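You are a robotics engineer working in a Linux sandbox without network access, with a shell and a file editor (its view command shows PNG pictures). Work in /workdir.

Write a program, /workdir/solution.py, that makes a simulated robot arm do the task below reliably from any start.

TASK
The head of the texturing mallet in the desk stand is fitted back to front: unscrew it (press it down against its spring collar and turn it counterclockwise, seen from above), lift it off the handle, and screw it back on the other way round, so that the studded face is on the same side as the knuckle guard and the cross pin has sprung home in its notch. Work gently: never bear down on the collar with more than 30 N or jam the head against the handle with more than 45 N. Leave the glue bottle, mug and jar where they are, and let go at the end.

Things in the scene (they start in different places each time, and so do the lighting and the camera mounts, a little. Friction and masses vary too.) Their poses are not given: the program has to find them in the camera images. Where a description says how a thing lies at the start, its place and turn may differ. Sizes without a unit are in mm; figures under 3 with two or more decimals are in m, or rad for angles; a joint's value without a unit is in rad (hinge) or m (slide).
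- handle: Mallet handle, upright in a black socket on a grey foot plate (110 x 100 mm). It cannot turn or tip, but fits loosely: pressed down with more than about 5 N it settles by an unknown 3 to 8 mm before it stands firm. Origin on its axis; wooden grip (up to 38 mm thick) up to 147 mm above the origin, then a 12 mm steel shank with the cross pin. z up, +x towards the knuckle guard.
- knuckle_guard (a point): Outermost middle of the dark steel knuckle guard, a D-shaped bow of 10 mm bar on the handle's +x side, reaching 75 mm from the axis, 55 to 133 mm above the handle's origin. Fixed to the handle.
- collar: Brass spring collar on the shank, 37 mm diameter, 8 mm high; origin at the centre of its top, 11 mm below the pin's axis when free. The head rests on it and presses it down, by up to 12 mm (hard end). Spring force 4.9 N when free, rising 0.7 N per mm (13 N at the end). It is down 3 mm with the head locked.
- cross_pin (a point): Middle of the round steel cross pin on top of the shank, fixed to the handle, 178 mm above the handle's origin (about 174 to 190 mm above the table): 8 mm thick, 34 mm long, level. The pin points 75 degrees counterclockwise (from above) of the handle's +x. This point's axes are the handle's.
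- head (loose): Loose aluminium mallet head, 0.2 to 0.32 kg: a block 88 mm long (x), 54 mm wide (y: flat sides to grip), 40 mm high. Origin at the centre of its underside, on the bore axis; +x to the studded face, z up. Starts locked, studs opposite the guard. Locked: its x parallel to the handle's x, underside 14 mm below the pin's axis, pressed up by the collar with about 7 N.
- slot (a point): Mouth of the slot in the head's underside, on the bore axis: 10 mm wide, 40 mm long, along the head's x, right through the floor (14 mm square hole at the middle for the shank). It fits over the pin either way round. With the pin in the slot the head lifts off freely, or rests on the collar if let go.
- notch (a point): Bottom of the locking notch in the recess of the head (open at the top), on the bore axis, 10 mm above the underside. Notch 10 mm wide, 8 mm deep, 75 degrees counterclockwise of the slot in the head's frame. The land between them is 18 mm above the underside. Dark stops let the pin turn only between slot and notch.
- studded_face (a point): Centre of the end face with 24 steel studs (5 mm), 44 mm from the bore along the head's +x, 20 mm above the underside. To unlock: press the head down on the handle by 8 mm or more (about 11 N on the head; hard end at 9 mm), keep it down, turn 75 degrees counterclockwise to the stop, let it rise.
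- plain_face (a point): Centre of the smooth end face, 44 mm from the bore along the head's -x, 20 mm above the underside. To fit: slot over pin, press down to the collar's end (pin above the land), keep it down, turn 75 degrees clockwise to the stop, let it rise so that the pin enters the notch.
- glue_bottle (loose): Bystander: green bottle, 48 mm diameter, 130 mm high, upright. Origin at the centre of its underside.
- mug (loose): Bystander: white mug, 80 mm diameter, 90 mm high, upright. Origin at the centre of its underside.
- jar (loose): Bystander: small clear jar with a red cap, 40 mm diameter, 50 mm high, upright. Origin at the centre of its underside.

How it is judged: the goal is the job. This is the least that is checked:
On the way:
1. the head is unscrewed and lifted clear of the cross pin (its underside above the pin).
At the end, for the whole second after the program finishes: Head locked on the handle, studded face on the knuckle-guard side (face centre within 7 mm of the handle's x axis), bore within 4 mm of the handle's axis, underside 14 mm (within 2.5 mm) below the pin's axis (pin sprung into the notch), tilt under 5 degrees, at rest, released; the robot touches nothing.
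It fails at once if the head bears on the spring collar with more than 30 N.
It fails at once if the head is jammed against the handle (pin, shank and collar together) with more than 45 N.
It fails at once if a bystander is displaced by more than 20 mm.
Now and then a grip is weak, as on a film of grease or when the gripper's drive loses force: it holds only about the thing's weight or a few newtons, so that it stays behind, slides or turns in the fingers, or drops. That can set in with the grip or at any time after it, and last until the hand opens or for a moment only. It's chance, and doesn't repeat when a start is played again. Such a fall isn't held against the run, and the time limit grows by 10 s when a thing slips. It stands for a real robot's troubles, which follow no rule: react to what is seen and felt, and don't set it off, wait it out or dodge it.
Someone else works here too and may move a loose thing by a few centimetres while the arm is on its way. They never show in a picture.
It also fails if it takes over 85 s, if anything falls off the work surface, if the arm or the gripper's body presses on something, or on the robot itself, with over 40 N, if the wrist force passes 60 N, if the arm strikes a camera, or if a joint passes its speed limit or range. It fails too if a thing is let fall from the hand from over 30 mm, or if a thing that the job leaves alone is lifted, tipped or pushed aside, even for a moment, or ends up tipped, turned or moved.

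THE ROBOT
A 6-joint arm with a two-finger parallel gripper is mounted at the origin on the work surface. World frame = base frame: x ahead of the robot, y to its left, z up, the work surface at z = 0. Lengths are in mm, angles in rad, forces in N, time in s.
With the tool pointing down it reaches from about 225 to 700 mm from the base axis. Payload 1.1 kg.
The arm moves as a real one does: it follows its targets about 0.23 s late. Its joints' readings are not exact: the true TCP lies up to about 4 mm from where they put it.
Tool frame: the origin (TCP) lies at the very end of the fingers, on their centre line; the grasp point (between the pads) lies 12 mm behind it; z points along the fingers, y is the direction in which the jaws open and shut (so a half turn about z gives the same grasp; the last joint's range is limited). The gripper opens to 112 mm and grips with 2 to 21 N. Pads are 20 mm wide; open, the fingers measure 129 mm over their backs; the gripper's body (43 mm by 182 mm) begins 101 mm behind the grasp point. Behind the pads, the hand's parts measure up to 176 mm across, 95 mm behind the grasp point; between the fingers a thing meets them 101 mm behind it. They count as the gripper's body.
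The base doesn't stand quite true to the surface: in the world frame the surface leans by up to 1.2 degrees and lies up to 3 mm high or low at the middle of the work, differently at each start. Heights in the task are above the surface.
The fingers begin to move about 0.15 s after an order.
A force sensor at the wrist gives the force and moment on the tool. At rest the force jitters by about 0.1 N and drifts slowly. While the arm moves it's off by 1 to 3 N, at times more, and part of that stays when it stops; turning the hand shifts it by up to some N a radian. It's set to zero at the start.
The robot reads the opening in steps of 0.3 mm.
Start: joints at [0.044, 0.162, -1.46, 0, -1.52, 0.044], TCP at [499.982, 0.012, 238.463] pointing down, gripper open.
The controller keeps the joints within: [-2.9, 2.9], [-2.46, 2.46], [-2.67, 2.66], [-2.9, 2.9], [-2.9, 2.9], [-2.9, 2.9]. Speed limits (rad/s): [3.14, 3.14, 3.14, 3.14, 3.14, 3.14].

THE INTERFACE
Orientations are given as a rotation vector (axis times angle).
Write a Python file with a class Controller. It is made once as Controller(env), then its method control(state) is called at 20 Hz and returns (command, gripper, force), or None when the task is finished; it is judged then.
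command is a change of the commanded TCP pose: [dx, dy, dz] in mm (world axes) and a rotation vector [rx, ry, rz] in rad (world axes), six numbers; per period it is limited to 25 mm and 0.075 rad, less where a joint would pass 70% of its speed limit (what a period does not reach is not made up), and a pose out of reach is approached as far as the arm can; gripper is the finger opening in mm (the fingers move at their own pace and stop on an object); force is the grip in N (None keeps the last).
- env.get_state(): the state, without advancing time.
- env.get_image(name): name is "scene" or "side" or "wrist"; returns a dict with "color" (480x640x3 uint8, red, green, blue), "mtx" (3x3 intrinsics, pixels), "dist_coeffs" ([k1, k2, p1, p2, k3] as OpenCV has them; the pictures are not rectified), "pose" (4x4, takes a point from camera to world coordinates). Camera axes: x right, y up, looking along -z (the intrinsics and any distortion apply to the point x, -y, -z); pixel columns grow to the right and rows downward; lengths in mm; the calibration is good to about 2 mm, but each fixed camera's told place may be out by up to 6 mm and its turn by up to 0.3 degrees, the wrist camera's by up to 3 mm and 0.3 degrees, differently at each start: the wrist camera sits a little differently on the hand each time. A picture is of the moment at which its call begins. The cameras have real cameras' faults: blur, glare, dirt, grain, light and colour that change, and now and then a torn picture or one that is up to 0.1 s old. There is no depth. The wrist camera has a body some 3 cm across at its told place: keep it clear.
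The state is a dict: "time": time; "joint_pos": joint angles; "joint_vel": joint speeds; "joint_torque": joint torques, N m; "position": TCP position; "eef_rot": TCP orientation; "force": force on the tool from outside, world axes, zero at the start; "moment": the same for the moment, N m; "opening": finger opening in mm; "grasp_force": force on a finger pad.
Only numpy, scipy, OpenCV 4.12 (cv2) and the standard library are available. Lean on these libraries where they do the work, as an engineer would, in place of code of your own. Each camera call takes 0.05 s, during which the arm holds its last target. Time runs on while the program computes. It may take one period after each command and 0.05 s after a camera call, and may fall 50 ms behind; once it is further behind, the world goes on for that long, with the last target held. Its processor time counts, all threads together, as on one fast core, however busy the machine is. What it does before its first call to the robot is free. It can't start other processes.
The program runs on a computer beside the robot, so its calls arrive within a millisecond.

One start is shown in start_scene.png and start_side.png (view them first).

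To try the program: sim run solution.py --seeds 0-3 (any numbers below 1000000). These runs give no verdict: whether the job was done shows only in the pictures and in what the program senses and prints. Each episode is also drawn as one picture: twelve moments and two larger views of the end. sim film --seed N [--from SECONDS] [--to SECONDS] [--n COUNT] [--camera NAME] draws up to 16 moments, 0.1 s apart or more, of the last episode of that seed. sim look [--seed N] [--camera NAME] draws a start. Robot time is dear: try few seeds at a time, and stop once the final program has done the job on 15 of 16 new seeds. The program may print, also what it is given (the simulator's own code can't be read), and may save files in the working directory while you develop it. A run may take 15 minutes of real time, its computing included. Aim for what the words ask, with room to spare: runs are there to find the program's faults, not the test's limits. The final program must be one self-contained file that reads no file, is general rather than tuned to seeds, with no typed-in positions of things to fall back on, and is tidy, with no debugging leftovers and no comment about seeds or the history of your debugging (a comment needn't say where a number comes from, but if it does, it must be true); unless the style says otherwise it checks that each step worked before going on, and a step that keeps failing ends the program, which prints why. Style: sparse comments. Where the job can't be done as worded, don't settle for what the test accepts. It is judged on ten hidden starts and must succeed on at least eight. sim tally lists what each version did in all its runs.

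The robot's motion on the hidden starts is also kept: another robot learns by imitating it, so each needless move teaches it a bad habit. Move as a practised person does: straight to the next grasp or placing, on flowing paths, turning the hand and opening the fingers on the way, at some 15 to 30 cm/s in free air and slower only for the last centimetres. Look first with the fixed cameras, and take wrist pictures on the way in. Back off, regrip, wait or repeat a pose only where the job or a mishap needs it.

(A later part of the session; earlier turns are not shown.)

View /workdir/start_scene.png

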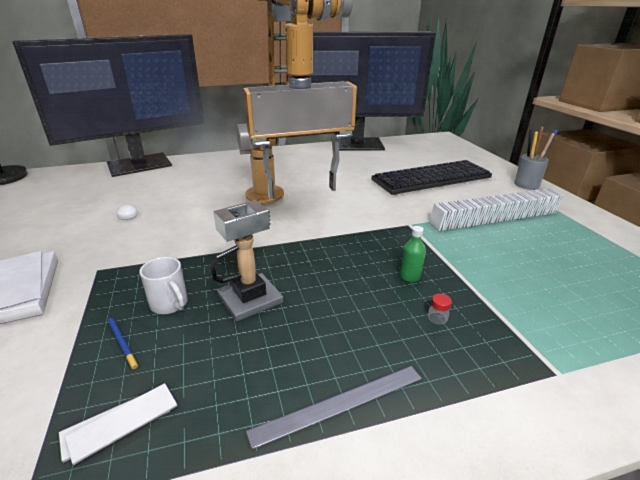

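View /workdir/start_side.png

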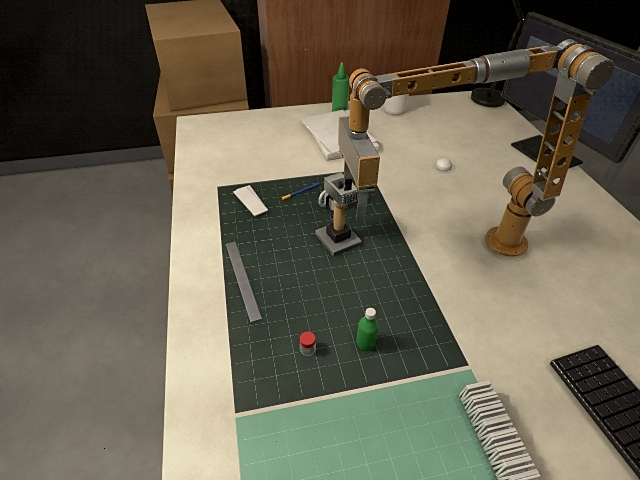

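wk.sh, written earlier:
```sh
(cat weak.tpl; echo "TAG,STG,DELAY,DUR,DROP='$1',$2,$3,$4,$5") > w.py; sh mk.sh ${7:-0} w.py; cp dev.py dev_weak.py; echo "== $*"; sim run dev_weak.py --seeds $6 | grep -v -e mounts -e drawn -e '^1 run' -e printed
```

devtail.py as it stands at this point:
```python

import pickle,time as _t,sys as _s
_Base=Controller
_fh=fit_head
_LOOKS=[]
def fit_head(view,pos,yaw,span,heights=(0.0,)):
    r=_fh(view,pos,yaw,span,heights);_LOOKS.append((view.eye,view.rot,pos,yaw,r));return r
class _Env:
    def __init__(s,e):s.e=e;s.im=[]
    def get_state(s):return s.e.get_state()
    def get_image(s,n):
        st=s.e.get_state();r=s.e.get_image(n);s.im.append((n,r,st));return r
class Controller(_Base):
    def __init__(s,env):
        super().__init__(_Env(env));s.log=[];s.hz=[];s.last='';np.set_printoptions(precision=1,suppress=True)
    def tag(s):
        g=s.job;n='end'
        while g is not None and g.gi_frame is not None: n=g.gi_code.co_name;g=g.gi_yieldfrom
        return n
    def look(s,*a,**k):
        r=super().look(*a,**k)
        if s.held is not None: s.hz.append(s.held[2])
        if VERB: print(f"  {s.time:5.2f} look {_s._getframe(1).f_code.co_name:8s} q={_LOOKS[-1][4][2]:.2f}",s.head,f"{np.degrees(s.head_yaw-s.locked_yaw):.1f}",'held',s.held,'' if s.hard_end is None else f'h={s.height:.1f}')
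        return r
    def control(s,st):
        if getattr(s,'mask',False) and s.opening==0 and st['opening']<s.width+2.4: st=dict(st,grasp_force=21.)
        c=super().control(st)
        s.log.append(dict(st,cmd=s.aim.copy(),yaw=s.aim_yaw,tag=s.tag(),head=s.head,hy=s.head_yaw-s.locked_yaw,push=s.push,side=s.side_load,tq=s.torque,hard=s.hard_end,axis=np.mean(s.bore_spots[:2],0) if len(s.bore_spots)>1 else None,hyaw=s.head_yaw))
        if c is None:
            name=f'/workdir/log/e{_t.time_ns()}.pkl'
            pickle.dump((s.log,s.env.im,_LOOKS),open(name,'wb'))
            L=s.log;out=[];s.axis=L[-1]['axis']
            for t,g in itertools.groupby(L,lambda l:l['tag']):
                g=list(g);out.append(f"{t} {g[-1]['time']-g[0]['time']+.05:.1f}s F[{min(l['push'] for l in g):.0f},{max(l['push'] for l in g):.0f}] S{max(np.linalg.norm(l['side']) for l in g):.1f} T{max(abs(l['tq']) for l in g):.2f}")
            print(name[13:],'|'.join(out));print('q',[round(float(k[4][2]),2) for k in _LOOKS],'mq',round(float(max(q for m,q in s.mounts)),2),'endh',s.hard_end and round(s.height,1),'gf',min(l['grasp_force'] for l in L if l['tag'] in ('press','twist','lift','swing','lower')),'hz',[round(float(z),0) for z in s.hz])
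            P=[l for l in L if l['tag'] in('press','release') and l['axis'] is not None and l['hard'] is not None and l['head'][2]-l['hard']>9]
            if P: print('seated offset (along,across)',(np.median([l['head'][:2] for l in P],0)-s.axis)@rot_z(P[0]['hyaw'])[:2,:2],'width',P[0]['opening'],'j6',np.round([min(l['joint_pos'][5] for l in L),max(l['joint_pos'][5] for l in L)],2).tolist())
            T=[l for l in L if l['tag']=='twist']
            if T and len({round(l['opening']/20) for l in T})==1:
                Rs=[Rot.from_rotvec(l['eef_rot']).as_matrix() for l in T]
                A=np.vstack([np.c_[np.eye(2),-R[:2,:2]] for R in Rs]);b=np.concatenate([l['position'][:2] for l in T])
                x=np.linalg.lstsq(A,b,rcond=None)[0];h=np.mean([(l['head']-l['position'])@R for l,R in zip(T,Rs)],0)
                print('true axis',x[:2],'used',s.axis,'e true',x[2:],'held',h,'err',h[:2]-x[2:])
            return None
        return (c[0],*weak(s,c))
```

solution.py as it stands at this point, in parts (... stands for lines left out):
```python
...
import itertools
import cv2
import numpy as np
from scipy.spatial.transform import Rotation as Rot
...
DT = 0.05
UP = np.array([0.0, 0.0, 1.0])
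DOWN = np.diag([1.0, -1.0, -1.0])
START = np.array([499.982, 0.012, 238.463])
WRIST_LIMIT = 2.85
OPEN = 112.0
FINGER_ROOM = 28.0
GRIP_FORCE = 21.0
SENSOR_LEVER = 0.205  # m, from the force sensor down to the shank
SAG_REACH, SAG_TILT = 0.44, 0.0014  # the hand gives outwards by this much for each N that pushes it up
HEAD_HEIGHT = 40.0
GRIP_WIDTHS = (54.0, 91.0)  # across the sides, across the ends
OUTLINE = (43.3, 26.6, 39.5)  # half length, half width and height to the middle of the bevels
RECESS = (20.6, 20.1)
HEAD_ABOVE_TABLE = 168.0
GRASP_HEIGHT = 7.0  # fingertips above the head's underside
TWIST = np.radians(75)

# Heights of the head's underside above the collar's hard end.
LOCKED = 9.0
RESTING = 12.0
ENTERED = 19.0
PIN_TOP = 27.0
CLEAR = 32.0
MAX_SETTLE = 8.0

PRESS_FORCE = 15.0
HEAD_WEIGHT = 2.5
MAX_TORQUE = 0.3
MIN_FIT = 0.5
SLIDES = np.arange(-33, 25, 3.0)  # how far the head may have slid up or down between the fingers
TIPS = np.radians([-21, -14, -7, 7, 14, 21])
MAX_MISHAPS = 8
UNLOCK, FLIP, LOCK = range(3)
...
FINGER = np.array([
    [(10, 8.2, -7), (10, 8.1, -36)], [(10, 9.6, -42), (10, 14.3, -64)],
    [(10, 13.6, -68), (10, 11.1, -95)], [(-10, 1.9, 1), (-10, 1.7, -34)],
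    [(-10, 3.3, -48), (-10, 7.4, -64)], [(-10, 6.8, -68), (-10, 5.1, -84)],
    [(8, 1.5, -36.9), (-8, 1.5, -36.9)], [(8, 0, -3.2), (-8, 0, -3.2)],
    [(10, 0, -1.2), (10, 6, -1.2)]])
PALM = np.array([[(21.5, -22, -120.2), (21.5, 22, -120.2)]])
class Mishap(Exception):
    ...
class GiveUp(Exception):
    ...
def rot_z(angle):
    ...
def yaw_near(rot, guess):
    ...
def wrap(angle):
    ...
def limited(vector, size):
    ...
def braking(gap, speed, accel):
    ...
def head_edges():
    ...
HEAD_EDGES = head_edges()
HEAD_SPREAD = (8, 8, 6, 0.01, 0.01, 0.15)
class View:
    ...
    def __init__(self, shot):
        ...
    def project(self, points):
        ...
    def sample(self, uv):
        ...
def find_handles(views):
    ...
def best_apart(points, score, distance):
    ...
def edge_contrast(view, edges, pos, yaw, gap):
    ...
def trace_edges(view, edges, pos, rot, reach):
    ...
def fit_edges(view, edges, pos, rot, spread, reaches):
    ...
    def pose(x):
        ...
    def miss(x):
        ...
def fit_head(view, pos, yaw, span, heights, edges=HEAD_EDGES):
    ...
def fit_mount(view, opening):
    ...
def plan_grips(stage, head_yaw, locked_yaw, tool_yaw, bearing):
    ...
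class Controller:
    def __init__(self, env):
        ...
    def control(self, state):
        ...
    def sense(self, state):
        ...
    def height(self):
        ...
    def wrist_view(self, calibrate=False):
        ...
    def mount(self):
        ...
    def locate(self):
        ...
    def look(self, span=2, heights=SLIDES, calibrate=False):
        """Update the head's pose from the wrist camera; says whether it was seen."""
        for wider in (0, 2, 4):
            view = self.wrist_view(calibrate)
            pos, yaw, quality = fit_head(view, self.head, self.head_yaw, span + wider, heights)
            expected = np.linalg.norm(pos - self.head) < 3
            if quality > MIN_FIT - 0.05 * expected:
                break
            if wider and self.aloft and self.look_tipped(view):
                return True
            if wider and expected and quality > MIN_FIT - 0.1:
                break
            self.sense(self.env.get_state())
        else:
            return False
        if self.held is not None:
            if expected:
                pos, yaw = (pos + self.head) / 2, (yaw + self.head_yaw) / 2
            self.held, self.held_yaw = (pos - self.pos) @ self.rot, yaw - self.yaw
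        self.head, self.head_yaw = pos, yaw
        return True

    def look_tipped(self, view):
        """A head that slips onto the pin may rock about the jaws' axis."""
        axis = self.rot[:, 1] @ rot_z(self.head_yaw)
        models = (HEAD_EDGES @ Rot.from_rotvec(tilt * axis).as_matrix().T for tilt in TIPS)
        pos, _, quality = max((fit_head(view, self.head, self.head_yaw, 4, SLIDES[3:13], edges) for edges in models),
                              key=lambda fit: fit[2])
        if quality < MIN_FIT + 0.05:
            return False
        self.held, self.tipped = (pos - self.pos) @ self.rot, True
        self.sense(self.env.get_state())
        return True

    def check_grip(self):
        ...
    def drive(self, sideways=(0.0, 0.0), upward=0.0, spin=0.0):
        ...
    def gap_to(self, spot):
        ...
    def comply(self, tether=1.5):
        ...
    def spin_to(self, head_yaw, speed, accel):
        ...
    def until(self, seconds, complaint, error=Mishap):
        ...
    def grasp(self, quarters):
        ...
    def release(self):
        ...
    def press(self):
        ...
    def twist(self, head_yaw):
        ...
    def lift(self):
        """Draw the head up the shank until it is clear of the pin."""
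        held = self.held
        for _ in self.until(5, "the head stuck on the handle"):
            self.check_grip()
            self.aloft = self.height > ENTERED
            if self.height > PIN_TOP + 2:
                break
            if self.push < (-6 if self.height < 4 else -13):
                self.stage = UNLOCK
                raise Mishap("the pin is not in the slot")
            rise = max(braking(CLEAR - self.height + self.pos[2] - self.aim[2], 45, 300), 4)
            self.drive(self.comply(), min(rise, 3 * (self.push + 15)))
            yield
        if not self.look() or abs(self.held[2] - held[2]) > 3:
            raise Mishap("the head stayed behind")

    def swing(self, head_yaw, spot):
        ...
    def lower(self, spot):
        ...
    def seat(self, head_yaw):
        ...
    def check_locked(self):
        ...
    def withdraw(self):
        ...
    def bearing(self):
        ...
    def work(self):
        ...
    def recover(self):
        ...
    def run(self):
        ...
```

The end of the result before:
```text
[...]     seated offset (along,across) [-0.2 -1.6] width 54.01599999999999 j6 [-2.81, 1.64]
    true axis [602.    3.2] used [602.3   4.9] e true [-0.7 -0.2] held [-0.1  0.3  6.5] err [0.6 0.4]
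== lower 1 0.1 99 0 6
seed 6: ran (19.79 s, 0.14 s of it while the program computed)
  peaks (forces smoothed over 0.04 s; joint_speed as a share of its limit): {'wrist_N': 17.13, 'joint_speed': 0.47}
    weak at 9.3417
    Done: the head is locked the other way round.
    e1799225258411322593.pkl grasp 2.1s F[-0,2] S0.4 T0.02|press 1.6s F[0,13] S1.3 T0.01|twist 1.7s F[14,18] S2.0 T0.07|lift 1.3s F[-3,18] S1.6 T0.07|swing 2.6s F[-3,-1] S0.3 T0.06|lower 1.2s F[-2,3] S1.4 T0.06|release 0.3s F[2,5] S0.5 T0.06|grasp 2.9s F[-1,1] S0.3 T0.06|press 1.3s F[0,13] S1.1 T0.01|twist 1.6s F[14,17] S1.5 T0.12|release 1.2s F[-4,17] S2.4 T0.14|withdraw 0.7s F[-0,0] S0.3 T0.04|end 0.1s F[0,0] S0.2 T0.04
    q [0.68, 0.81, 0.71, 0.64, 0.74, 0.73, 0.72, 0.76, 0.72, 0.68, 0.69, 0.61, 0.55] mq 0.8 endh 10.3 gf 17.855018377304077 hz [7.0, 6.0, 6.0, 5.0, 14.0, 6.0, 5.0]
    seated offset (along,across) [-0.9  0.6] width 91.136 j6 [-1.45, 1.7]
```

```bash
cd /workdir; python3 - <<'E'
s=open('solution.py').read()
def rep(a,b):
    global s
    assert s.count(a)==1,a
    s=s.replace(a,b)
def between(a,b,new):
    global s
    i=s.index(a);j=s.index(b,i)
    s=s[:i]+new+s[j:]
between("            if quality > MIN_FIT - 0.05","            self.sense(self.env.get_state())\n        else:",'''            needed = MIN_FIT - 0.1 if expected else MIN_FIT
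            if self.aloft and quality < needed + 0.1 and self.look_tipped(view, max(quality, MIN_FIT) + 0.05):
                return True
            if quality > needed:
                break
''')
rep("def look_tipped(self, view):","def look_tipped(self, view, needed):")
rep("if quality < MIN_FIT + 0.05:","if quality < needed:")
open('solution.py','w').write(s)
s=open('devtail.py').read()
rep("def fit_head(view,pos,yaw,span,heights=(0.0,)):\n    r=_fh(view,pos,yaw,span,heights)","def fit_head(view,pos,yaw,*a):\n    r=_fh(view,pos,yaw,*a)")
open('devtail.py','w').write(s)
E
sh wk.sh swing 1 0.7 99 1 7 1;  sh wk.sh swing 1 0.9 0.8 1 15 1; sh wk.sh swing 1 0.3 99 1 8 1
```

```text
== swing 1 0.7 99 1 7 1
seed 7: ran (16.3 s, 2.25 s of it while the program computed)
  peaks (forces smoothed over 0.04 s; joint_speed as a share of its limit): {'wrist_N': 16.63, 'joint_speed': 0.59}
       1.54 look grasp    q=0.83 [545.1 167.  179.1] -0.3 held None 
       2.24 look grasp    q=0.74 [545.2 166.5 177.6] -0.5 held None 
       2.79 look grasp    q=0.79 [545.3 166.5 178.2] 0.0 held [ 0.8 -0.1  8. ] 
       5.89 look twist    q=0.80 [546.9 166.4 164.5] 74.3 held [0.8 0.1 7.8] 
       7.24 look lift     q=0.88 [547.2 167.3 194.8] 75.4 held [1.  0.2 7.5] h=30.3
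    weak at 7.9417
      10.39 look seat     q=0.50 [547.8 165.5 200. ] 255.0 held [1.  0.2 7.5] h=35.5
      12.40 look lower    q=0.32 [545.6 167.1 179.4] 255.1 held [1.  0.2 7.5] h=15.0
    12.4 s: the grip gave way
      13.32 look recover  q=0.29 [545.6 166.  175. ] 255.0 held None h=10.5
    Stopped: the mallet head is not to be seen on its handle
    e1799225303272880092.pkl grasp 2.8s F[-2,1] S0.4 T0.02|press 1.4s F[0,13] S1.6 T0.01|twist 1.7s F[14,17] S3.1 T0.05|lift 1.3s F[-3,15] S2.5 T0.04|swing 2.6s F[-4,0] S1.1 T0.03|lower 2.0s F[1,3] S0.5 T0.01|recover 0.1s F[0,0] S0.2 T0.01|release 0.7s F[-0,0] S0.1 T0.01|end 0.1s F[0,0] S0.1 T0.01
    q [0.75, 0.83, 0.74, 0.79, 0.8, 0.88, 0.35, 0.33, 0.38, 0.41, 0.42, 0.42, 0.41, 0.37, 0.37, 0.36, 0.37, 0.45, 0.42, 0.46, 0.4, 0.34, 0.31, 0.38, 0.45, 0.42, 0.5, 0.32, 0.44, 0.42, 0.36, 0.28, 0.38, 0.38, 0.32, 0.37, 0.39, 0.36, 0.27, 0.37, 0.4, 0.31, 0.3, 0.33, 0.29, 0.31, 0.27, 0.32, 0.29, 0.3, 0.29, 0.27, 0.11, 0.22, 0.27, 0.12, 0.22, 0.29, 0.1, 0.23] mq 0.71 endh 10.5 gf 20.916321873664856 hz [8.0, 8.0, 7.0, 7.0, 7.0]
    seated offset (along,across) [ 0.1 -0.1] width 54.528 j6 [-2.69, 1.75]
    true axis [545.9 167.5] used [545.8 166.1] e true [-0.9 -1.1] held [ 0.8 -0.1  8. ] err [1.6 1. ]
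== swing 1 0.9 0.8 1 15 1
seed 15: ran (16.89 s, 0.14 s of it while the program computed)
  peaks (forces smoothed over 0.04 s; joint_speed as a share of its limit): {'wrist_N': 16.52, 'joint_speed': 0.5}
       1.59 look grasp    q=0.78 [528.8  72.6 169.1] -0.6 held None 
       2.29 look grasp    q=0.57 [529.3  73.4 169.9] -0.6 held None 
       2.84 look grasp    q=0.60 [529.3  74.  170.4] -0.1 held [1.5 0.2 5.8] 
       6.09 look twist    q=0.55 [531.   72.9 156.3] 73.5 held [2.  0.1 5. ] 
       7.39 look lift     q=0.58 [530.8  74.6 185.9] 74.0 held [2. 0. 5.] h=29.6
    weak at 8.2917
       9.99 look seat     q=0.61 [533.6  72.7 182. ] -100.7 held [ 5.  -0.  16.2] h=25.7
      10.49 look lower    q=0.61 [532.7  73.  175.3] -102.5 held [ 5.1 -0.1 16.1] h=19.0
      13.79 look twist    q=0.71 [530.2  71.6 155.9] -178.7 held [ 5.4 -0.1 16. ] h=-0.4
      14.94 look check_locked q=0.67 [529.7  72.1 165.3] -179.8 held None h=9.4
    Done: the head is locked the other way round.
    e1799225328091295314.pkl grasp 2.8s F[-1,1] S0.5 T0.04|press 1.5s F[-0,13] S2.0 T0.01|twist 1.7s F[14,16] S2.5 T0.06|lift 1.3s F[-3,16] S2.7 T0.04|swing 2.6s F[-3,1] S0.6 T0.04|lower 0.5s F[-4,3] S2.2 T0.03|press 1.5s F[-3,13] S1.2 T0.04|twist 1.8s F[14,17] S1.2 T0.03|release 1.1s F[-0,16] S0.8 T0.07|withdraw 0.6s F[-1,1] S0.2 T0.04|end 0.1s F[1,1] S0.1 T0.03
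    q [0.74, 0.78, 0.57, 0.6, 0.55, 0.58, 0.61, 0.61, 0.71, 0.67] mq 0.72 endh 9.4 gf 0.35139867570251226 hz [6.0, 5.0, 5.0, 16.0, 16.0, 16.0]
    seated offset (along,across) [2.4 0.1] width 54.01599999999999 j6 [-2.64, 1.85]
    true axis [529.9  74. ] used [529.8  73.6] e true [2.5 0.7] held [ 3.3  0.1 11. ] err [ 0.8 -0.6]
== swing 1 0.3 99 1 8 1
seed 8: ran (17.15 s, 0.15 s of it while the program computed)
  peaks (forces smoothed over 0.04 s; joint_speed as a share of its limit): {'wrist_N': 17.1, 'joint_speed': 0.46}
       1.10 look grasp    q=0.86 [495.6  61.1 173. ] -0.1 held None 
       1.80 look grasp    q=0.63 [496.1  61.5 173.1] 0.4 held None 
       2.30 look grasp    q=0.58 [496.3  61.2 172.8] -0.5 held [0.2 1.7 7.2] 
       5.55 look twist    q=0.83 [496.1  61.8 157.2] 73.9 held [0.2 1.7 6.8] 
       6.80 look lift     q=0.80 [497.2  62.2 186.4] 74.7 held [0.3 1.7 6.7] h=29.1
    weak at 7.1
       9.40 look seat     q=0.75 [494.3  60.7 168.8] -105.1 held [-3.3  2.8 32.2] h=11.6
    9.8 s: the fingers slid down the head
      10.10 look recover  q=0.74 [495.   60.8 169.4] -105.1 held None h=12.1
      10.10 look grasp    q=0.75 [494.9  60.9 169.1] -104.9 held None h=11.9
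      10.55 look grasp    q=0.67 [495.3  60.7 169.8] -105.2 held None h=12.6
      11.00 look grasp    q=0.74 [494.7  60.4 169.7] -105.1 held [-0.2  2.1  6.5] h=12.4
      14.00 look twist    q=0.68 [494.2  60.3 156.5] -178.9 held [-0.4  2.1  7.5] h=-0.7
      15.15 look check_locked q=0.74 [493.3  60.8 165.1] -181.2 held None h=8.6
    Done: the head is locked the other way round.
    e1799225353097657866.pkl grasp 2.3s F[-1,1] S1.5 T0.01|press 1.6s F[1,13] S3.5 T0.04|twist 1.7s F[14,18] S3.2 T0.04|lift 1.3s F[-3,17] S1.9 T0.08|swing 2.6s F[-3,1] S0.4 T0.05|press 0.4s F[0,1] S0.7 T0.02|recover 0.1s F[1,1] S0.1 T0.01|release 0.3s F[-0,0] S0.1 T0.01|grasp 0.9s F[-0,0] S0.1 T0.01|press 1.3s F[-0,13] S1.6 T0.01|twist 1.7s F[14,17] S0.8 T0.08|release 1.1s F[-2,17] S3.6 T0.08|withdraw 0.7s F[-1,0] S0.1 T0.05|end 0.1s F[0,0] S0.0 T0.04
    q [0.79, 0.86, 0.63, 0.58, 0.83, 0.8, 0.75, 0.74, 0.75, 0.67, 0.74, 0.68, 0.74] mq 0.84 endh 8.6 gf 19.74214732646942 hz [7.0, 7.0, 7.0, 32.0, 6.0, 7.0]
    seated offset (along,across) [ 2.4 -0.5] width 91.392 j6 [-1.96, 2.48]
    true axis [495.4  60.7] used [496.4  61.3] e true [-0.6  0.8] held [-0.   1.9  6.8] err [0.5 1.1]
```

```bash
cd /workdir; sim film --seed 7 --from 7.8 --to 14 --n 12 --camera wrist; cp $(ls -t pics/part* | head -1) z.png; sim film --seed 7 --from 7.8 --to 15.5 --n 8 --camera side; cp $(ls -t pics/part* | head -1) z2.png
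```

View /workdir/z.png

View /workdir/z2.png

```text
picture: /workdir/pics/part_1_7.png
picture: /workdir/pics/part_2_7.png
```

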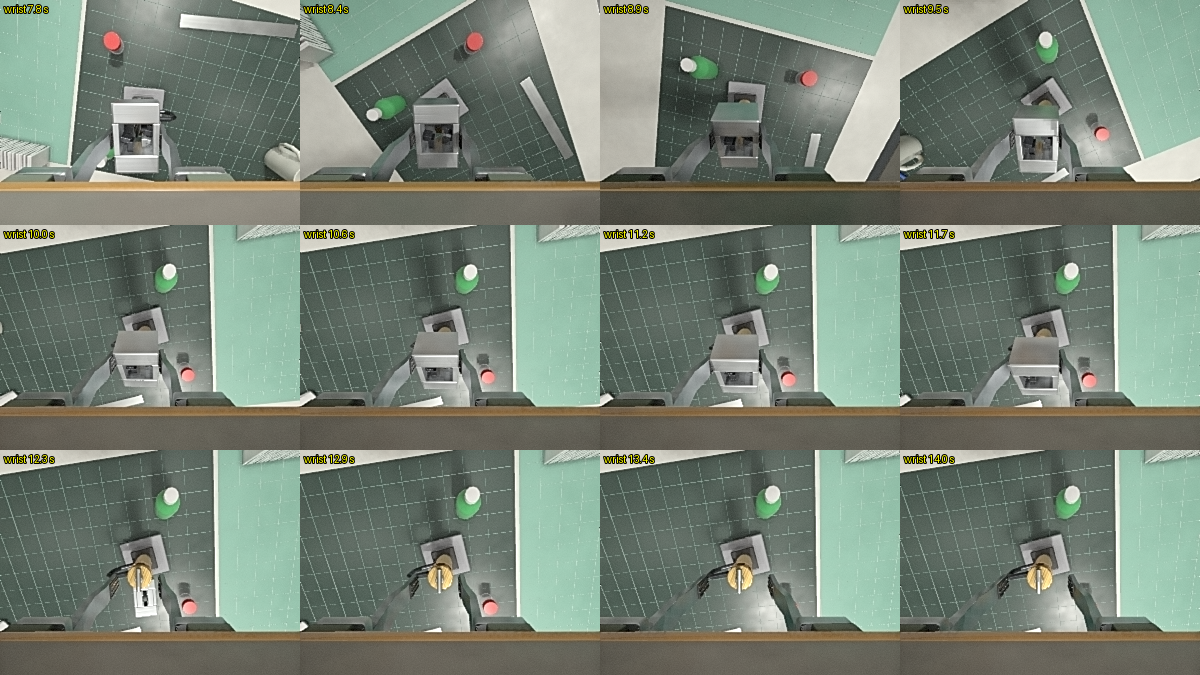

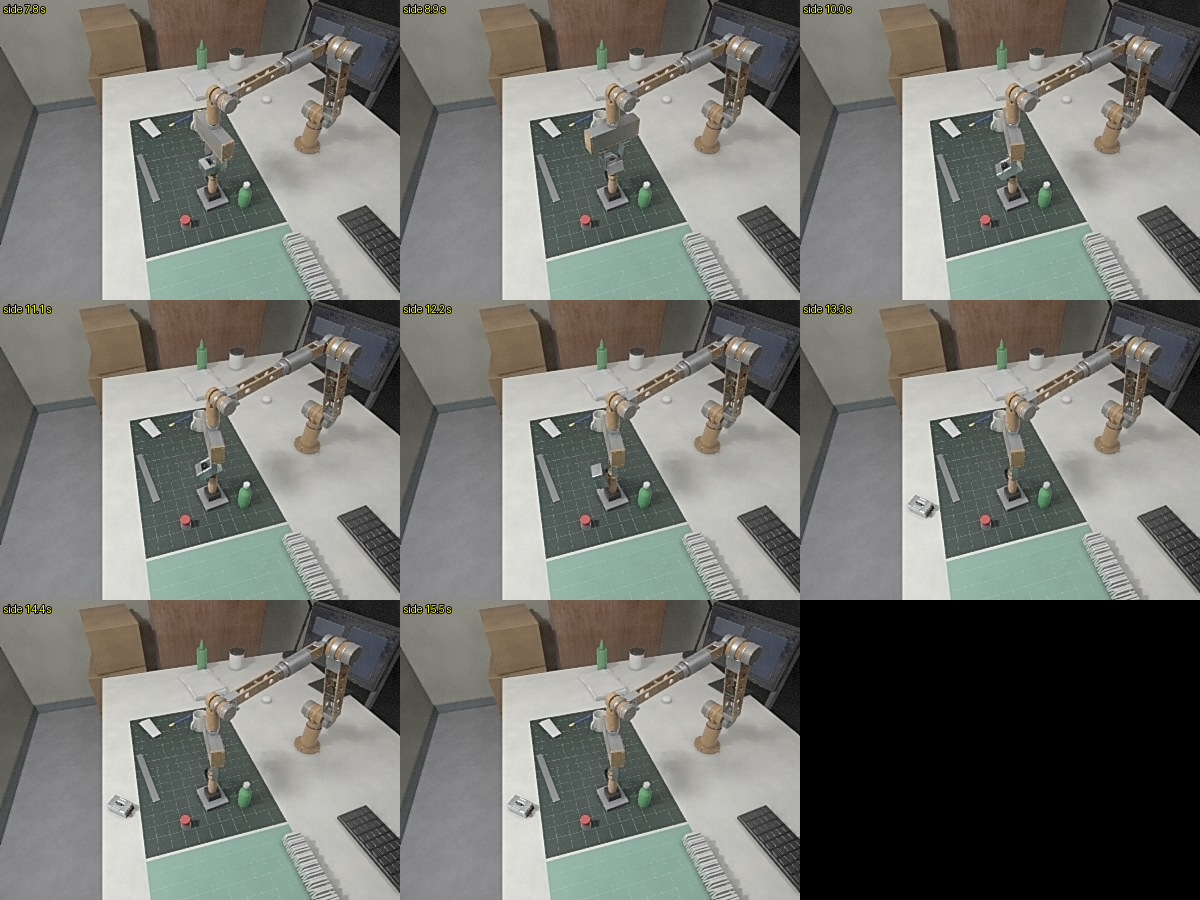

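```bash
cd /workdir; python3 - <<'E'
s=open('solution.py').read()
def rep(a,b):
    global s
    assert s.count(a)==1,a
    s=s.replace(a,b)
rep("CLEAR = 32.0","CLEAR = 30.5")
rep("            if self.height > PIN_TOP + 2:\n                break","            if self.height > PIN_TOP + 1:\n                break")
rep('''            needed = MIN_FIT - 0.1 if expected else MIN_FIT
            if self.aloft and quality < needed + 0.1 and self''','''            needed, doubtful = (MIN_FIT - 0.1, MIN_FIT - 0.05) if expected else (MIN_FIT, MIN_FIT + 0.1)
            if self.aloft and quality < doubtful and self''')
open('solution.py','w').write(s)
E
sed -n '1,60p;225,700p' solution.py; awk 'length>120' solution.py
```

```text
"""Unscrew the mallet head, turn it end for end and screw it back on. Units: mm, rad, N, s."""
import itertools

import cv2
import numpy as np
from scipy.spatial.transform import Rotation as Rot

cv2.setNumThreads(1)

DT = 0.05
UP = np.array([0.0, 0.0, 1.0])
DOWN = np.diag([1.0, -1.0, -1.0])
START = np.array([499.982, 0.012, 238.463])
WRIST_LIMIT = 2.85
OPEN = 112.0
FINGER_ROOM = 28.0
GRIP_FORCE = 21.0
SENSOR_LEVER = 0.205  # m, from the force sensor down to the shank
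SAG_REACH, SAG_TILT = 0.44, 0.0014  # the hand gives outwards by this much for each N that pushes it up

HEAD_HEIGHT = 40.0
GRIP_WIDTHS = (54.0, 91.0)  # across the sides, across the ends
OUTLINE = (43.3, 26.6, 39.5)  # half length, half width and height to the middle of the bevels
RECESS = (20.6, 20.1)
HEAD_ABOVE_TABLE = 168.0
GRASP_HEIGHT = 7.0  # fingertips above the head's underside
TWIST = np.radians(75)

# Heights of the head's underside above the collar's hard end.
LOCKED = 9.0
RESTING = 12.0
ENTERED = 19.0
PIN_TOP = 27.0
CLEAR = 30.5
MAX_SETTLE = 8.0

PRESS_FORCE = 15.0
HEAD_WEIGHT = 2.5
MAX_TORQUE = 0.3
MIN_FIT = 0.5
SLIDES = np.arange(-33, 25, 3.0)  # how far the head may have slid up or down between the fingers
TIPS = np.radians([-21, -14, -7, 7, 14, 21])
MAX_MISHAPS = 8
UNLOCK, FLIP, LOCK = range(3)

# Outline of one finger as the wrist camera sees it: tool frame, y counted from the pad's face.
FINGER = np.array([
    [(10, 8.2, -7), (10, 8.1, -36)], [(10, 9.6, -42), (10, 14.3, -64)],
    [(10, 13.6, -68), (10, 11.1, -95)], [(-10, 1.9, 1), (-10, 1.7, -34)],
    [(-10, 3.3, -48), (-10, 7.4, -64)], [(-10, 6.8, -68), (-10, 5.1, -84)],
    [(8, 1.5, -36.9), (-8, 1.5, -36.9)], [(8, 0, -3.2), (-8, 0, -3.2)],
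    [(10, 0, -1.2), (10, 6, -1.2)]])
PALM = np.array([[(21.5, -22, -120.2), (21.5, 22, -120.2)]])


class Mishap(Exception):
    """A step failed in a way that a fresh grip may mend."""


class GiveUp(Exception):
def fit_mount(view, opening):
    """Shift of the wrist camera from its told place that makes the fingers fit (view in the tool frame)."""
    finger = FINGER + [0, opening / 2, 0]
    lines = np.concatenate([finger, finger * [1, -1, 1], PALM]) - view.eye
    edges = np.concatenate([lines, -lines], 1)
    grid = np.mgrid[-4.8:4.9:0.8, -4.8:4.9:0.8, -4:4.1:1.0].reshape(3, -1).T
    grid = grid[np.linalg.norm(grid, axis=1) < 5]
    score = edge_contrast(view, edges, view.eye - grid, np.zeros(len(grid)), 1.8)
    fits = [fit_edges(view, edges, view.eye - start, np.eye(3), (2, 2, 2, 1e-3, 1e-3, 1e-3), (4, 3, 2))
            for start in grid[best_apart(grid, score, 1.5)]]
    pos, _, quality = max(fits, key=lambda fit: fit[2])
    return view.eye - pos, quality


def plan_grips(stage, head_yaw, locked_yaw, tool_yaw, bearing):
    """Steps (stage, quarter turns of the hand on the head, head's turn from its start) with fewest regrips.

    The job sweeps 255 degrees, so the last joint's range decides whether the head is held by its
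    sides (even quarter turns) or by its ends (odd), and whether the grip has to change once.
    """
    start = head_yaw - (wrap(head_yaw - locked_yaw - np.pi / 2) + np.pi / 2)
    nearest = round((bearing - head_yaw) / (np.pi / 2))
    best, best_cost = None, np.inf
    for flip in (np.pi,) if stage == LOCK else (np.pi, -np.pi):
        yaws = [head_yaw] + [start + TWIST, start + TWIST + flip, start + flip][stage:]
        options = [[k for k in range(nearest - 5, nearest + 5)
                    if max(abs(y + k * np.pi / 2 - bearing) for y in ends) < WRIST_LIMIT]
                   for ends in zip(yaws, yaws[1:])]
        for grips in itertools.product(*options):
            changes = np.abs(np.diff(grips))
            cost = (10 * np.count_nonzero(changes) + changes.sum() * np.pi / 2 + 0.1 * np.sum(np.mod(grips, 2))
                    + abs(head_yaw + grips[0] * np.pi / 2 - tool_yaw))
            if cost < best_cost:
                best, best_cost = list(zip(range(stage, LOCK + 1), grips, np.array(yaws[1:]) - locked_yaw)), cost
    if best is None:
        raise GiveUp("no grip keeps the last joint within its range")
    return best


class Controller:
    def __init__(self, env):
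        self.env = env
        self.aim, self.aim_yaw, self.load = START.copy(), 0.0, 0.0
        self.sent, self.sent_rot = START.copy(), DOWN
        self.velocity, self.spin, self.opening = np.zeros(3), 0.0, OPEN
        self.yaw, self.history, self.tare = 0.0, [], np.zeros(6)
        self.mounts = []
        self.head, self.head_yaw, self.locked_yaw = None, 0.0, None
        self.held = self.held_yaw = self.width = None  # the head in the hand
        self.bore_spots, self.anchor, self.hard_end = [], None, None
        self.stage, self.aloft, self.tipped = UNLOCK, False, False
        self.job = self.run()

    def control(self, state):
        self.sense(state)
        try:
            next(self.job)
        except StopIteration:
            return None
        except GiveUp as reason:
            print(f"Stopped: {reason}")
            return None
        outward = np.r_[self.aim[:2], 0] / np.linalg.norm(self.aim[:2])
        pos = self.aim - SAG_REACH * self.load * outward
        tilt = Rot.from_rotvec(SAG_TILT * self.load * np.cross(UP, outward))
        rot = tilt.as_matrix() @ rot_z(self.aim_yaw) @ DOWN
        move, turn = limited(pos - self.sent, 24), limited(Rot.from_matrix(rot @ self.sent_rot.T).as_rotvec(), 0.074)
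        self.sent, self.sent_rot = self.sent + move, Rot.from_rotvec(turn).as_matrix() @ self.sent_rot
        return np.r_[move, turn], self.opening, GRIP_FORCE

    # Sensing

    def sense(self, state):
        self.state, self.time = state, state["time"]
        self.pos, self.rot = np.array(state["position"]), Rot.from_rotvec(state["eef_rot"]).as_matrix()
        self.yaw = yaw_near(self.rot, self.yaw)
        self.history = self.history[-3:] + [np.r_[state["force"], state["moment"], self.pos, self.time]]
        change = self.history[-1] - self.history[0]
        self.speed = change[6:9] / max(change[9], DT)
        wrench = np.mean(self.history[-2:], 0)[:6] - self.tare
        self.push, self.torque = wrench[2], wrench[5]
        # The moment drifts far less than the force, so it is the better measure of side load.
        self.side_load = np.array([-wrench[4], wrench[3]]) / SENSOR_LEVER
        if self.held is not None:
            self.head, self.head_yaw = self.pos + self.rot @ self.held, self.yaw + self.held_yaw

    @property
    def height(self):
        return self.head[2] - self.hard_end

    def wrist_view(self, calibrate=False):
        """A wrist picture whose camera pose is corrected against the fingers."""
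        state = self.env.get_state()
        view = View(self.env.get_image("wrist"))
        pos, rot = np.array(state["position"]), Rot.from_rotvec(state["eef_rot"]).as_matrix()
        view.eye, view.rot = (view.eye - pos) @ rot, rot.T @ view.rot
        if calibrate:
            self.mounts.append(fit_mount(view, state["opening"]))
        view.eye, view.rot = pos + rot @ (view.eye + self.mount()), rot @ view.rot
        return view

    def mount(self):
        shifts, quality = zip(*self.mounts)
        return np.average(shifts, axis=0, weights=np.power(quality, 6) + 1e-9)

    def locate(self):
        """Find the head from scratch. Its two ends look alike here; later steps keep count of its turns."""
        grid = np.mgrid[-12:13:3.0, -12:13:3.0, 0:1, -np.pi / 2:np.pi / 2:np.pi / 30].reshape(4, -1).T
        for _ in range(3):
            views = [View(self.env.get_image(name)) for name in ("scene", "side")]
            wrist = self.wrist_view(calibrate=True)
            for spot in find_handles(views):
                pos, yaw = grid[:, :3] + np.r_[spot, HEAD_ABOVE_TABLE], grid[:, 3] + self.head_yaw
                best = sum(edge_contrast(v, HEAD_EDGES, pos, yaw, gap)
                           for v, gap in zip(views + [wrist], (1.5, 1.5, 3))).argmax()
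                pos, yaw = pos[best], yaw[best]
                fixed = [fit_edges(v, HEAD_EDGES, pos, rot_z(yaw), HEAD_SPREAD, (3, 2, 2)) for v in views]
                fits = [fit_head(wrist, pos, yaw, 8, [0])] + [(p, yaw_near(r, yaw), q) for p, r, q in fixed]
                for pos, yaw, quality in fits:
                    if quality > MIN_FIT:
                        self.head, self.head_yaw = pos, yaw
                        return
        raise GiveUp("the mallet head is not to be seen on its handle")

    def look(self, span=2, heights=SLIDES, calibrate=False):
        """Update the head's pose from the wrist camera; says whether it was seen."""
        for wider in (0, 2, 4):
            view = self.wrist_view(calibrate)
            pos, yaw, quality = fit_head(view, self.head, self.head_yaw, span + wider, heights)
            expected = np.linalg.norm(pos - self.head) < 3
            needed, doubtful = (MIN_FIT - 0.1, MIN_FIT - 0.05) if expected else (MIN_FIT, MIN_FIT + 0.1)
            if self.aloft and quality < doubtful and self.look_tipped(view, max(quality, MIN_FIT) + 0.05):
                return True
            if quality > needed:
                break
            self.sense(self.env.get_state())
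        else:
            return False
        if self.held is not None:
            if expected:
                pos, yaw = (pos + self.head) / 2, (yaw + self.head_yaw) / 2
            self.held, self.held_yaw = (pos - self.pos) @ self.rot, yaw - self.yaw
        self.head, self.head_yaw = pos, yaw
        return True

    def look_tipped(self, view, needed):
        """A head that slips onto the pin may rock about the jaws' axis."""
        axis = self.rot[:, 1] @ rot_z(self.head_yaw)
        models = (HEAD_EDGES @ Rot.from_rotvec(tilt * axis).as_matrix().T for tilt in TIPS)
        pos, _, quality = max((fit_head(view, self.head, self.head_yaw, 4, SLIDES[3:13], edges) for edges in models),
                              key=lambda fit: fit[2])
        if quality < needed:
            return False
        self.held, self.tipped = (pos - self.pos) @ self.rot, True
        self.sense(self.env.get_state())
        return True

    def check_grip(self):
        if self.state["grasp_force"] < GRIP_FORCE / 2 or abs(self.state["opening"] - self.width) > 2.5:
            raise Mishap("the grip gave way")

    # Motion

    def drive(self, sideways=(0.0, 0.0), upward=0.0, spin=0.0):
        """Advance the target by one period; a held head turns about its bore."""
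        self.velocity += limited(np.r_[sideways, upward] - self.velocity, 1200 * DT)
        self.spin += np.clip(spin - self.spin, -8 * DT, 8 * DT)
        self.aim = self.aim + self.velocity * DT
        self.aim_yaw += self.spin * DT
        if self.held is not None:
            self.aim -= np.cross(UP, rot_z(self.aim_yaw) @ DOWN @ self.held) * self.spin * DT
        # The arm lags, so its sag is offset for the load that is about to come.
        most = 0.0 if self.aloft else PRESS_FORCE + 2
        load = 0.0 if self.held is None else np.clip(self.push - 0.15 * self.velocity[2], -HEAD_WEIGHT, most)
        self.load += 0.5 * (load - self.load)

    def gap_to(self, spot):
        return spot - (self.aim + rot_z(self.aim_yaw) @ DOWN @ self.held)[:2]

    def comply(self, tether=1.5):
        """Sideways velocity that lets the shank guide the head without wandering far."""
        if self.held is None:
            return np.zeros(2)
        return limited(1.5 * self.side_load + tether * self.gap_to(self.anchor), 12)

    def spin_to(self, head_yaw, speed, accel):
        return braking(head_yaw - self.held_yaw - self.aim_yaw, speed, accel)

    def until(self, seconds, complaint, error=Mishap):
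        """Loop guard that raises when the time is up."""
        end = self.time + seconds
        while self.time < end:
            yield
        raise error(complaint)

    def grasp(self, quarters):
        """Swing in over the head, come down around it and close."""
        self.width = GRIP_WIDTHS[quarters % 2]
        room = min(OPEN, self.width + FINGER_ROOM)
        looks = 0
        for _ in self.until(10, "the hand did not reach the head"):
            goal, yaw = self.head + GRASP_HEIGHT * UP, self.head_yaw + quarters * np.pi / 2
            gap, turn = goal[:2] - self.aim[:2], yaw - self.aim_yaw
            askew = np.linalg.norm(gap) + 50 * abs(turn)
            lagging = np.linalg.norm(goal[:2] - self.pos[:2]) + 50 * abs(yaw - self.yaw)
            rim = self.head[2] + HEAD_HEIGHT
            if askew > 7 and self.aim[2] < rim + 6:
                gap, turn = 0 * gap, 0.0
            if self.pos[2] > rim or askew < 7:
                self.opening = room
            if askew > 7:
                goal[2] = max(rim + 15, min(self.aim[2], rim + 30))
            elif looks == 0:
                goal[2] = min(self.aim[2], rim + 5)
            if looks == 0 and lagging < 7:
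                looks = 1
                if not self.look(6, [0], calibrate=True):
                    raise Mishap("the head is not where it was")
            elif looks == 1 and abs(self.pos[2] - goal[2]) < 4:
                looks = 2
                self.look(2, [0])
            elif looks == 2 and lagging < 3 and abs(self.pos[2] - goal[2]) < 4:
                break
            elif self.pos[2] < rim + 3 and self.push > 8:
                raise Mishap("a finger struck the head")
            self.drive(braking(gap, 250, 600), braking(goal[2] - self.aim[2], 150, 600), braking(turn, 1.45, 5))
            yield
        if not self.bore_spots:
            self.locked_yaw = self.head_yaw
        self.opening = 0.0
        for _ in self.until(2, "the fingers did not close on the head"):
            if self.state["grasp_force"] > 0.8 * GRIP_FORCE:
                break
            if self.state["opening"] > self.width + 10:
                self.tare = np.mean(self.history, 0)[:6]
            self.drive()
            yield
        self.check_grip()
        self.held, self.held_yaw = (self.head - self.pos) @ self.rot, self.head_yaw - self.yaw
        self.look(4, [0])
        self.anchor = self.head[:2]
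        self.bore_spots.append(self.anchor)

    def release(self):
        """Set the head down on the collar, or let the collar lift it as far as it will, then open."""
        end = self.time + 2.5
        while self.time < end and self.hard_end is not None and self.height > RESTING + 1.5 and self.push < 1:
            self.drive(self.comply(), -15)
            yield
        while self.time < end and self.push > 3 and (self.hard_end is None or self.height < LOCKED - 1):
            self.drive(self.comply(), min(3 * self.push + 5, 35))
            yield
        self.opening = min(OPEN, self.width + FINGER_ROOM)
        for _ in self.until(2, "the fingers did not open", GiveUp):
            if self.state["opening"] > self.width + 8:
                break
            self.drive(self.comply())
            yield
        self.held, self.tipped = None, False

    def press(self):
        """Press the head down to the collar's hard end."""
        if self.tipped:
            raise Mishap("the head tipped in the fingers")
        start = self.head[2]
        floor = start - LOCKED - MAX_SETTLE if self.hard_end is None else self.hard_end
        for _ in self.until(5, "the collar did not reach its end"):
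            self.check_grip()
            above = self.head[2] - floor
            too_soft = above < 7 and self.push < min(5.5 - 0.7 * above, 9)
            if self.head[2] < start - 4 and (too_soft or above < -7):
                raise Mishap("the fingers slid down the head")
            if self.push > PRESS_FORCE - 1.5 and abs(self.speed[2]) < 2.5:
                break
            self.drive(self.comply(), max(2 * (self.push - PRESS_FORCE - 0.5), -30))
            yield
        self.velocity[2] = 0

    def twist(self, head_yaw):
        """Turn the head to the stop, keeping it pressed."""
        floor, track = self.pos[2], []
        for _ in self.until(5, "the head did not turn to its stop"):
            self.check_grip()
            track.append(self.head[:2])
            left = abs(head_yaw - self.head_yaw)
            if self.push < 7 or self.pos[2] < floor - 4:
                raise Mishap("the head rose in the fingers")
            if left < np.radians(1) or abs(self.torque) > MAX_TORQUE:
                break
            spin = self.spin_to(head_yaw, 1.1, 2.5) if self.push > 11 else 0.0
            self.drive(self.comply(), min(2 * (self.push - PRESS_FORCE + 1.5), 0), spin)
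            yield
        if abs(self.torque) > MAX_TORQUE:
            self.aim_yaw, self.spin = self.yaw, 0.0
        if left > np.radians(3):
            raise Mishap("the head was blocked short of its stop")
        self.look()
        if abs(head_yaw - self.head_yaw) > np.radians(3.5):
            raise Mishap("the head turned in the fingers")
        self.bore_spots.append(np.mean(track, 0))
        self.hard_end = self.head[2]

    def lift(self):
        """Draw the head up the shank until it is clear of the pin."""
        held = self.held
        for _ in self.until(5, "the head stuck on the handle"):
            self.check_grip()
            self.aloft = self.height > ENTERED
            if self.height > PIN_TOP + 1:
                break
            if self.push < (-6 if self.height < 4 else -13):
                self.stage = UNLOCK
                raise Mishap("the pin is not in the slot")
            rise = max(braking(CLEAR - self.height + self.pos[2] - self.aim[2], 45, 300), 4)
            self.drive(self.comply(), min(rise, 3 * (self.push + 15)))
            yield
        if not self.look() or abs(self.held[2] - held[2]) > 3:
            raise Mishap("the head stayed behind")

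    def swing(self, head_yaw, spot):
        """Turn the lifted head and bring its bore over a spot."""
        for _ in self.until(6, "the head did not come round"):
            gap = self.gap_to(spot)
            if abs(head_yaw - self.head_yaw) < np.radians(2.5) and np.linalg.norm(gap) < 0.3:
                return
            if abs(self.torque) > MAX_TORQUE:
                raise Mishap("the head caught on the pin")
            self.drive(braking(gap, 20, 100), 0.0, self.spin_to(head_yaw, 1.45, 5))
            yield

    def lower(self, spot):
        """Feel the slot onto the pin; says whether it went in."""
        free = min(np.mean(self.history, 0)[2] - self.tare[2], 0.0)
        mark, since = self.height, self.time + 0.3
        while self.height > ENTERED and self.time < since + 0.7:
            if self.height < mark - 0.5:
                mark, since = self.height, self.time
            touching = self.height < PIN_TOP + 2 or self.push > free + 1.5
            sideways = self.comply(0) if touching else limited(5 * self.gap_to(spot), 15)
            self.drive(sideways, max(3.5 * (self.push - free - 5.5), -20))
            yield
        self.look()
        return self.height < ENTERED + 2

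    def seat(self, head_yaw):
        """Bring the slot down over the pin, trying round about if it misses."""
        axis = np.mean(self.bore_spots, 0)
        for offset in ((0, 0), (3, 0), (-3, 0), (0, 3), (0, -3), (0, 6), (0, -6), (6, 0), (-6, 0)):
            spot = axis + rot_z(head_yaw)[:2, :2] @ offset
            yield from self.swing(head_yaw, spot)
            self.look()
            if self.height < ENTERED or (yield from self.lower(spot)):
                self.aloft, self.anchor = False, self.head[:2]
                return
            top = self.pos[2] + 4
            while self.aim[2] < top:
                self.drive(upward=25)
                yield
        raise GiveUp("the slot does not go over the pin")

    def check_locked(self):
        """The head must have been felt or seen to spring up into the notch."""
        felt = self.height
        self.look(4)
        if abs(wrap(self.head_yaw - self.locked_yaw - np.pi)) > np.radians(6) or max(felt, self.height) < 5.5:
            raise Mishap("the pin has not sprung into the notch")

    def withdraw(self):
        goal = self.head[2] + HEAD_HEIGHT + 25
        for _ in self.until(4, "the hand did not rise", GiveUp):
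            if self.pos[2] > goal - 5:
                return
            self.drive(upward=braking(goal - self.aim[2], 150, 600))
            yield

    # The job

    def bearing(self):
        """The first joint's angle with the hand over the head; the arm's plane passes beside the base."""
        beside = np.linalg.norm(self.pos[:2]) * np.sin(
            self.state["joint_pos"][0] - np.arctan2(self.pos[1], self.pos[0]))
        return np.arctan2(self.head[1], self.head[0]) + np.arcsin(beside / np.linalg.norm(self.head[:2]))

    def work(self):
        grip = None
        for self.stage, quarters, turn in plan_grips(
                self.stage, self.head_yaw, self.locked_yaw, self.yaw, self.bearing()):
            if quarters != grip:
                if grip is not None:
                    yield from self.release()
                yield from self.grasp(quarters)
                grip = quarters
            if self.stage == FLIP:
                yield from self.lift()
                yield from self.seat(self.locked_yaw + turn)
            else:
                yield from self.press()
                yield from self.twist(self.locked_yaw + turn)
        yield from self.release()
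        self.check_locked()
        yield from self.withdraw()

    def recover(self):
        """Leave the head safe on the shank, let go and see how it stands."""
        self.velocity[:], self.aim_yaw, self.spin = 0.0, self.yaw, 0.0
        self.aim[2] = np.clip(self.aim[2], self.pos[2] - 8, self.pos[2] + 3)
        self.drive()
        yield
        if self.aloft and not (self.look() and self.height < ENTERED):
            slot = self.locked_yaw + TWIST
            yield from self.seat(slot + np.pi * round((self.head_yaw - slot) / np.pi))
        self.aloft = False
        if self.opening == 0:
            yield from self.release()
        if not self.look(4):
            self.locate()
        if not self.bore_spots:
            self.locked_yaw = self.head_yaw
        elif np.cos(self.head_yaw - self.locked_yaw - TWIST / 2) < 0:
            self.stage = LOCK

    def run(self):
        self.locate()
        self.locked_yaw = self.head_yaw
        for attempt in range(MAX_MISHAPS + 1):
            try:
                if attempt:
                    yield from self.recover()
                yield from self.work()
                print("Done: the head is locked the other way round.")
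                return
            except Mishap as reason:
                print(f"{self.time:.1f} s: {reason}")
        raise GiveUp("too many mishaps")
```

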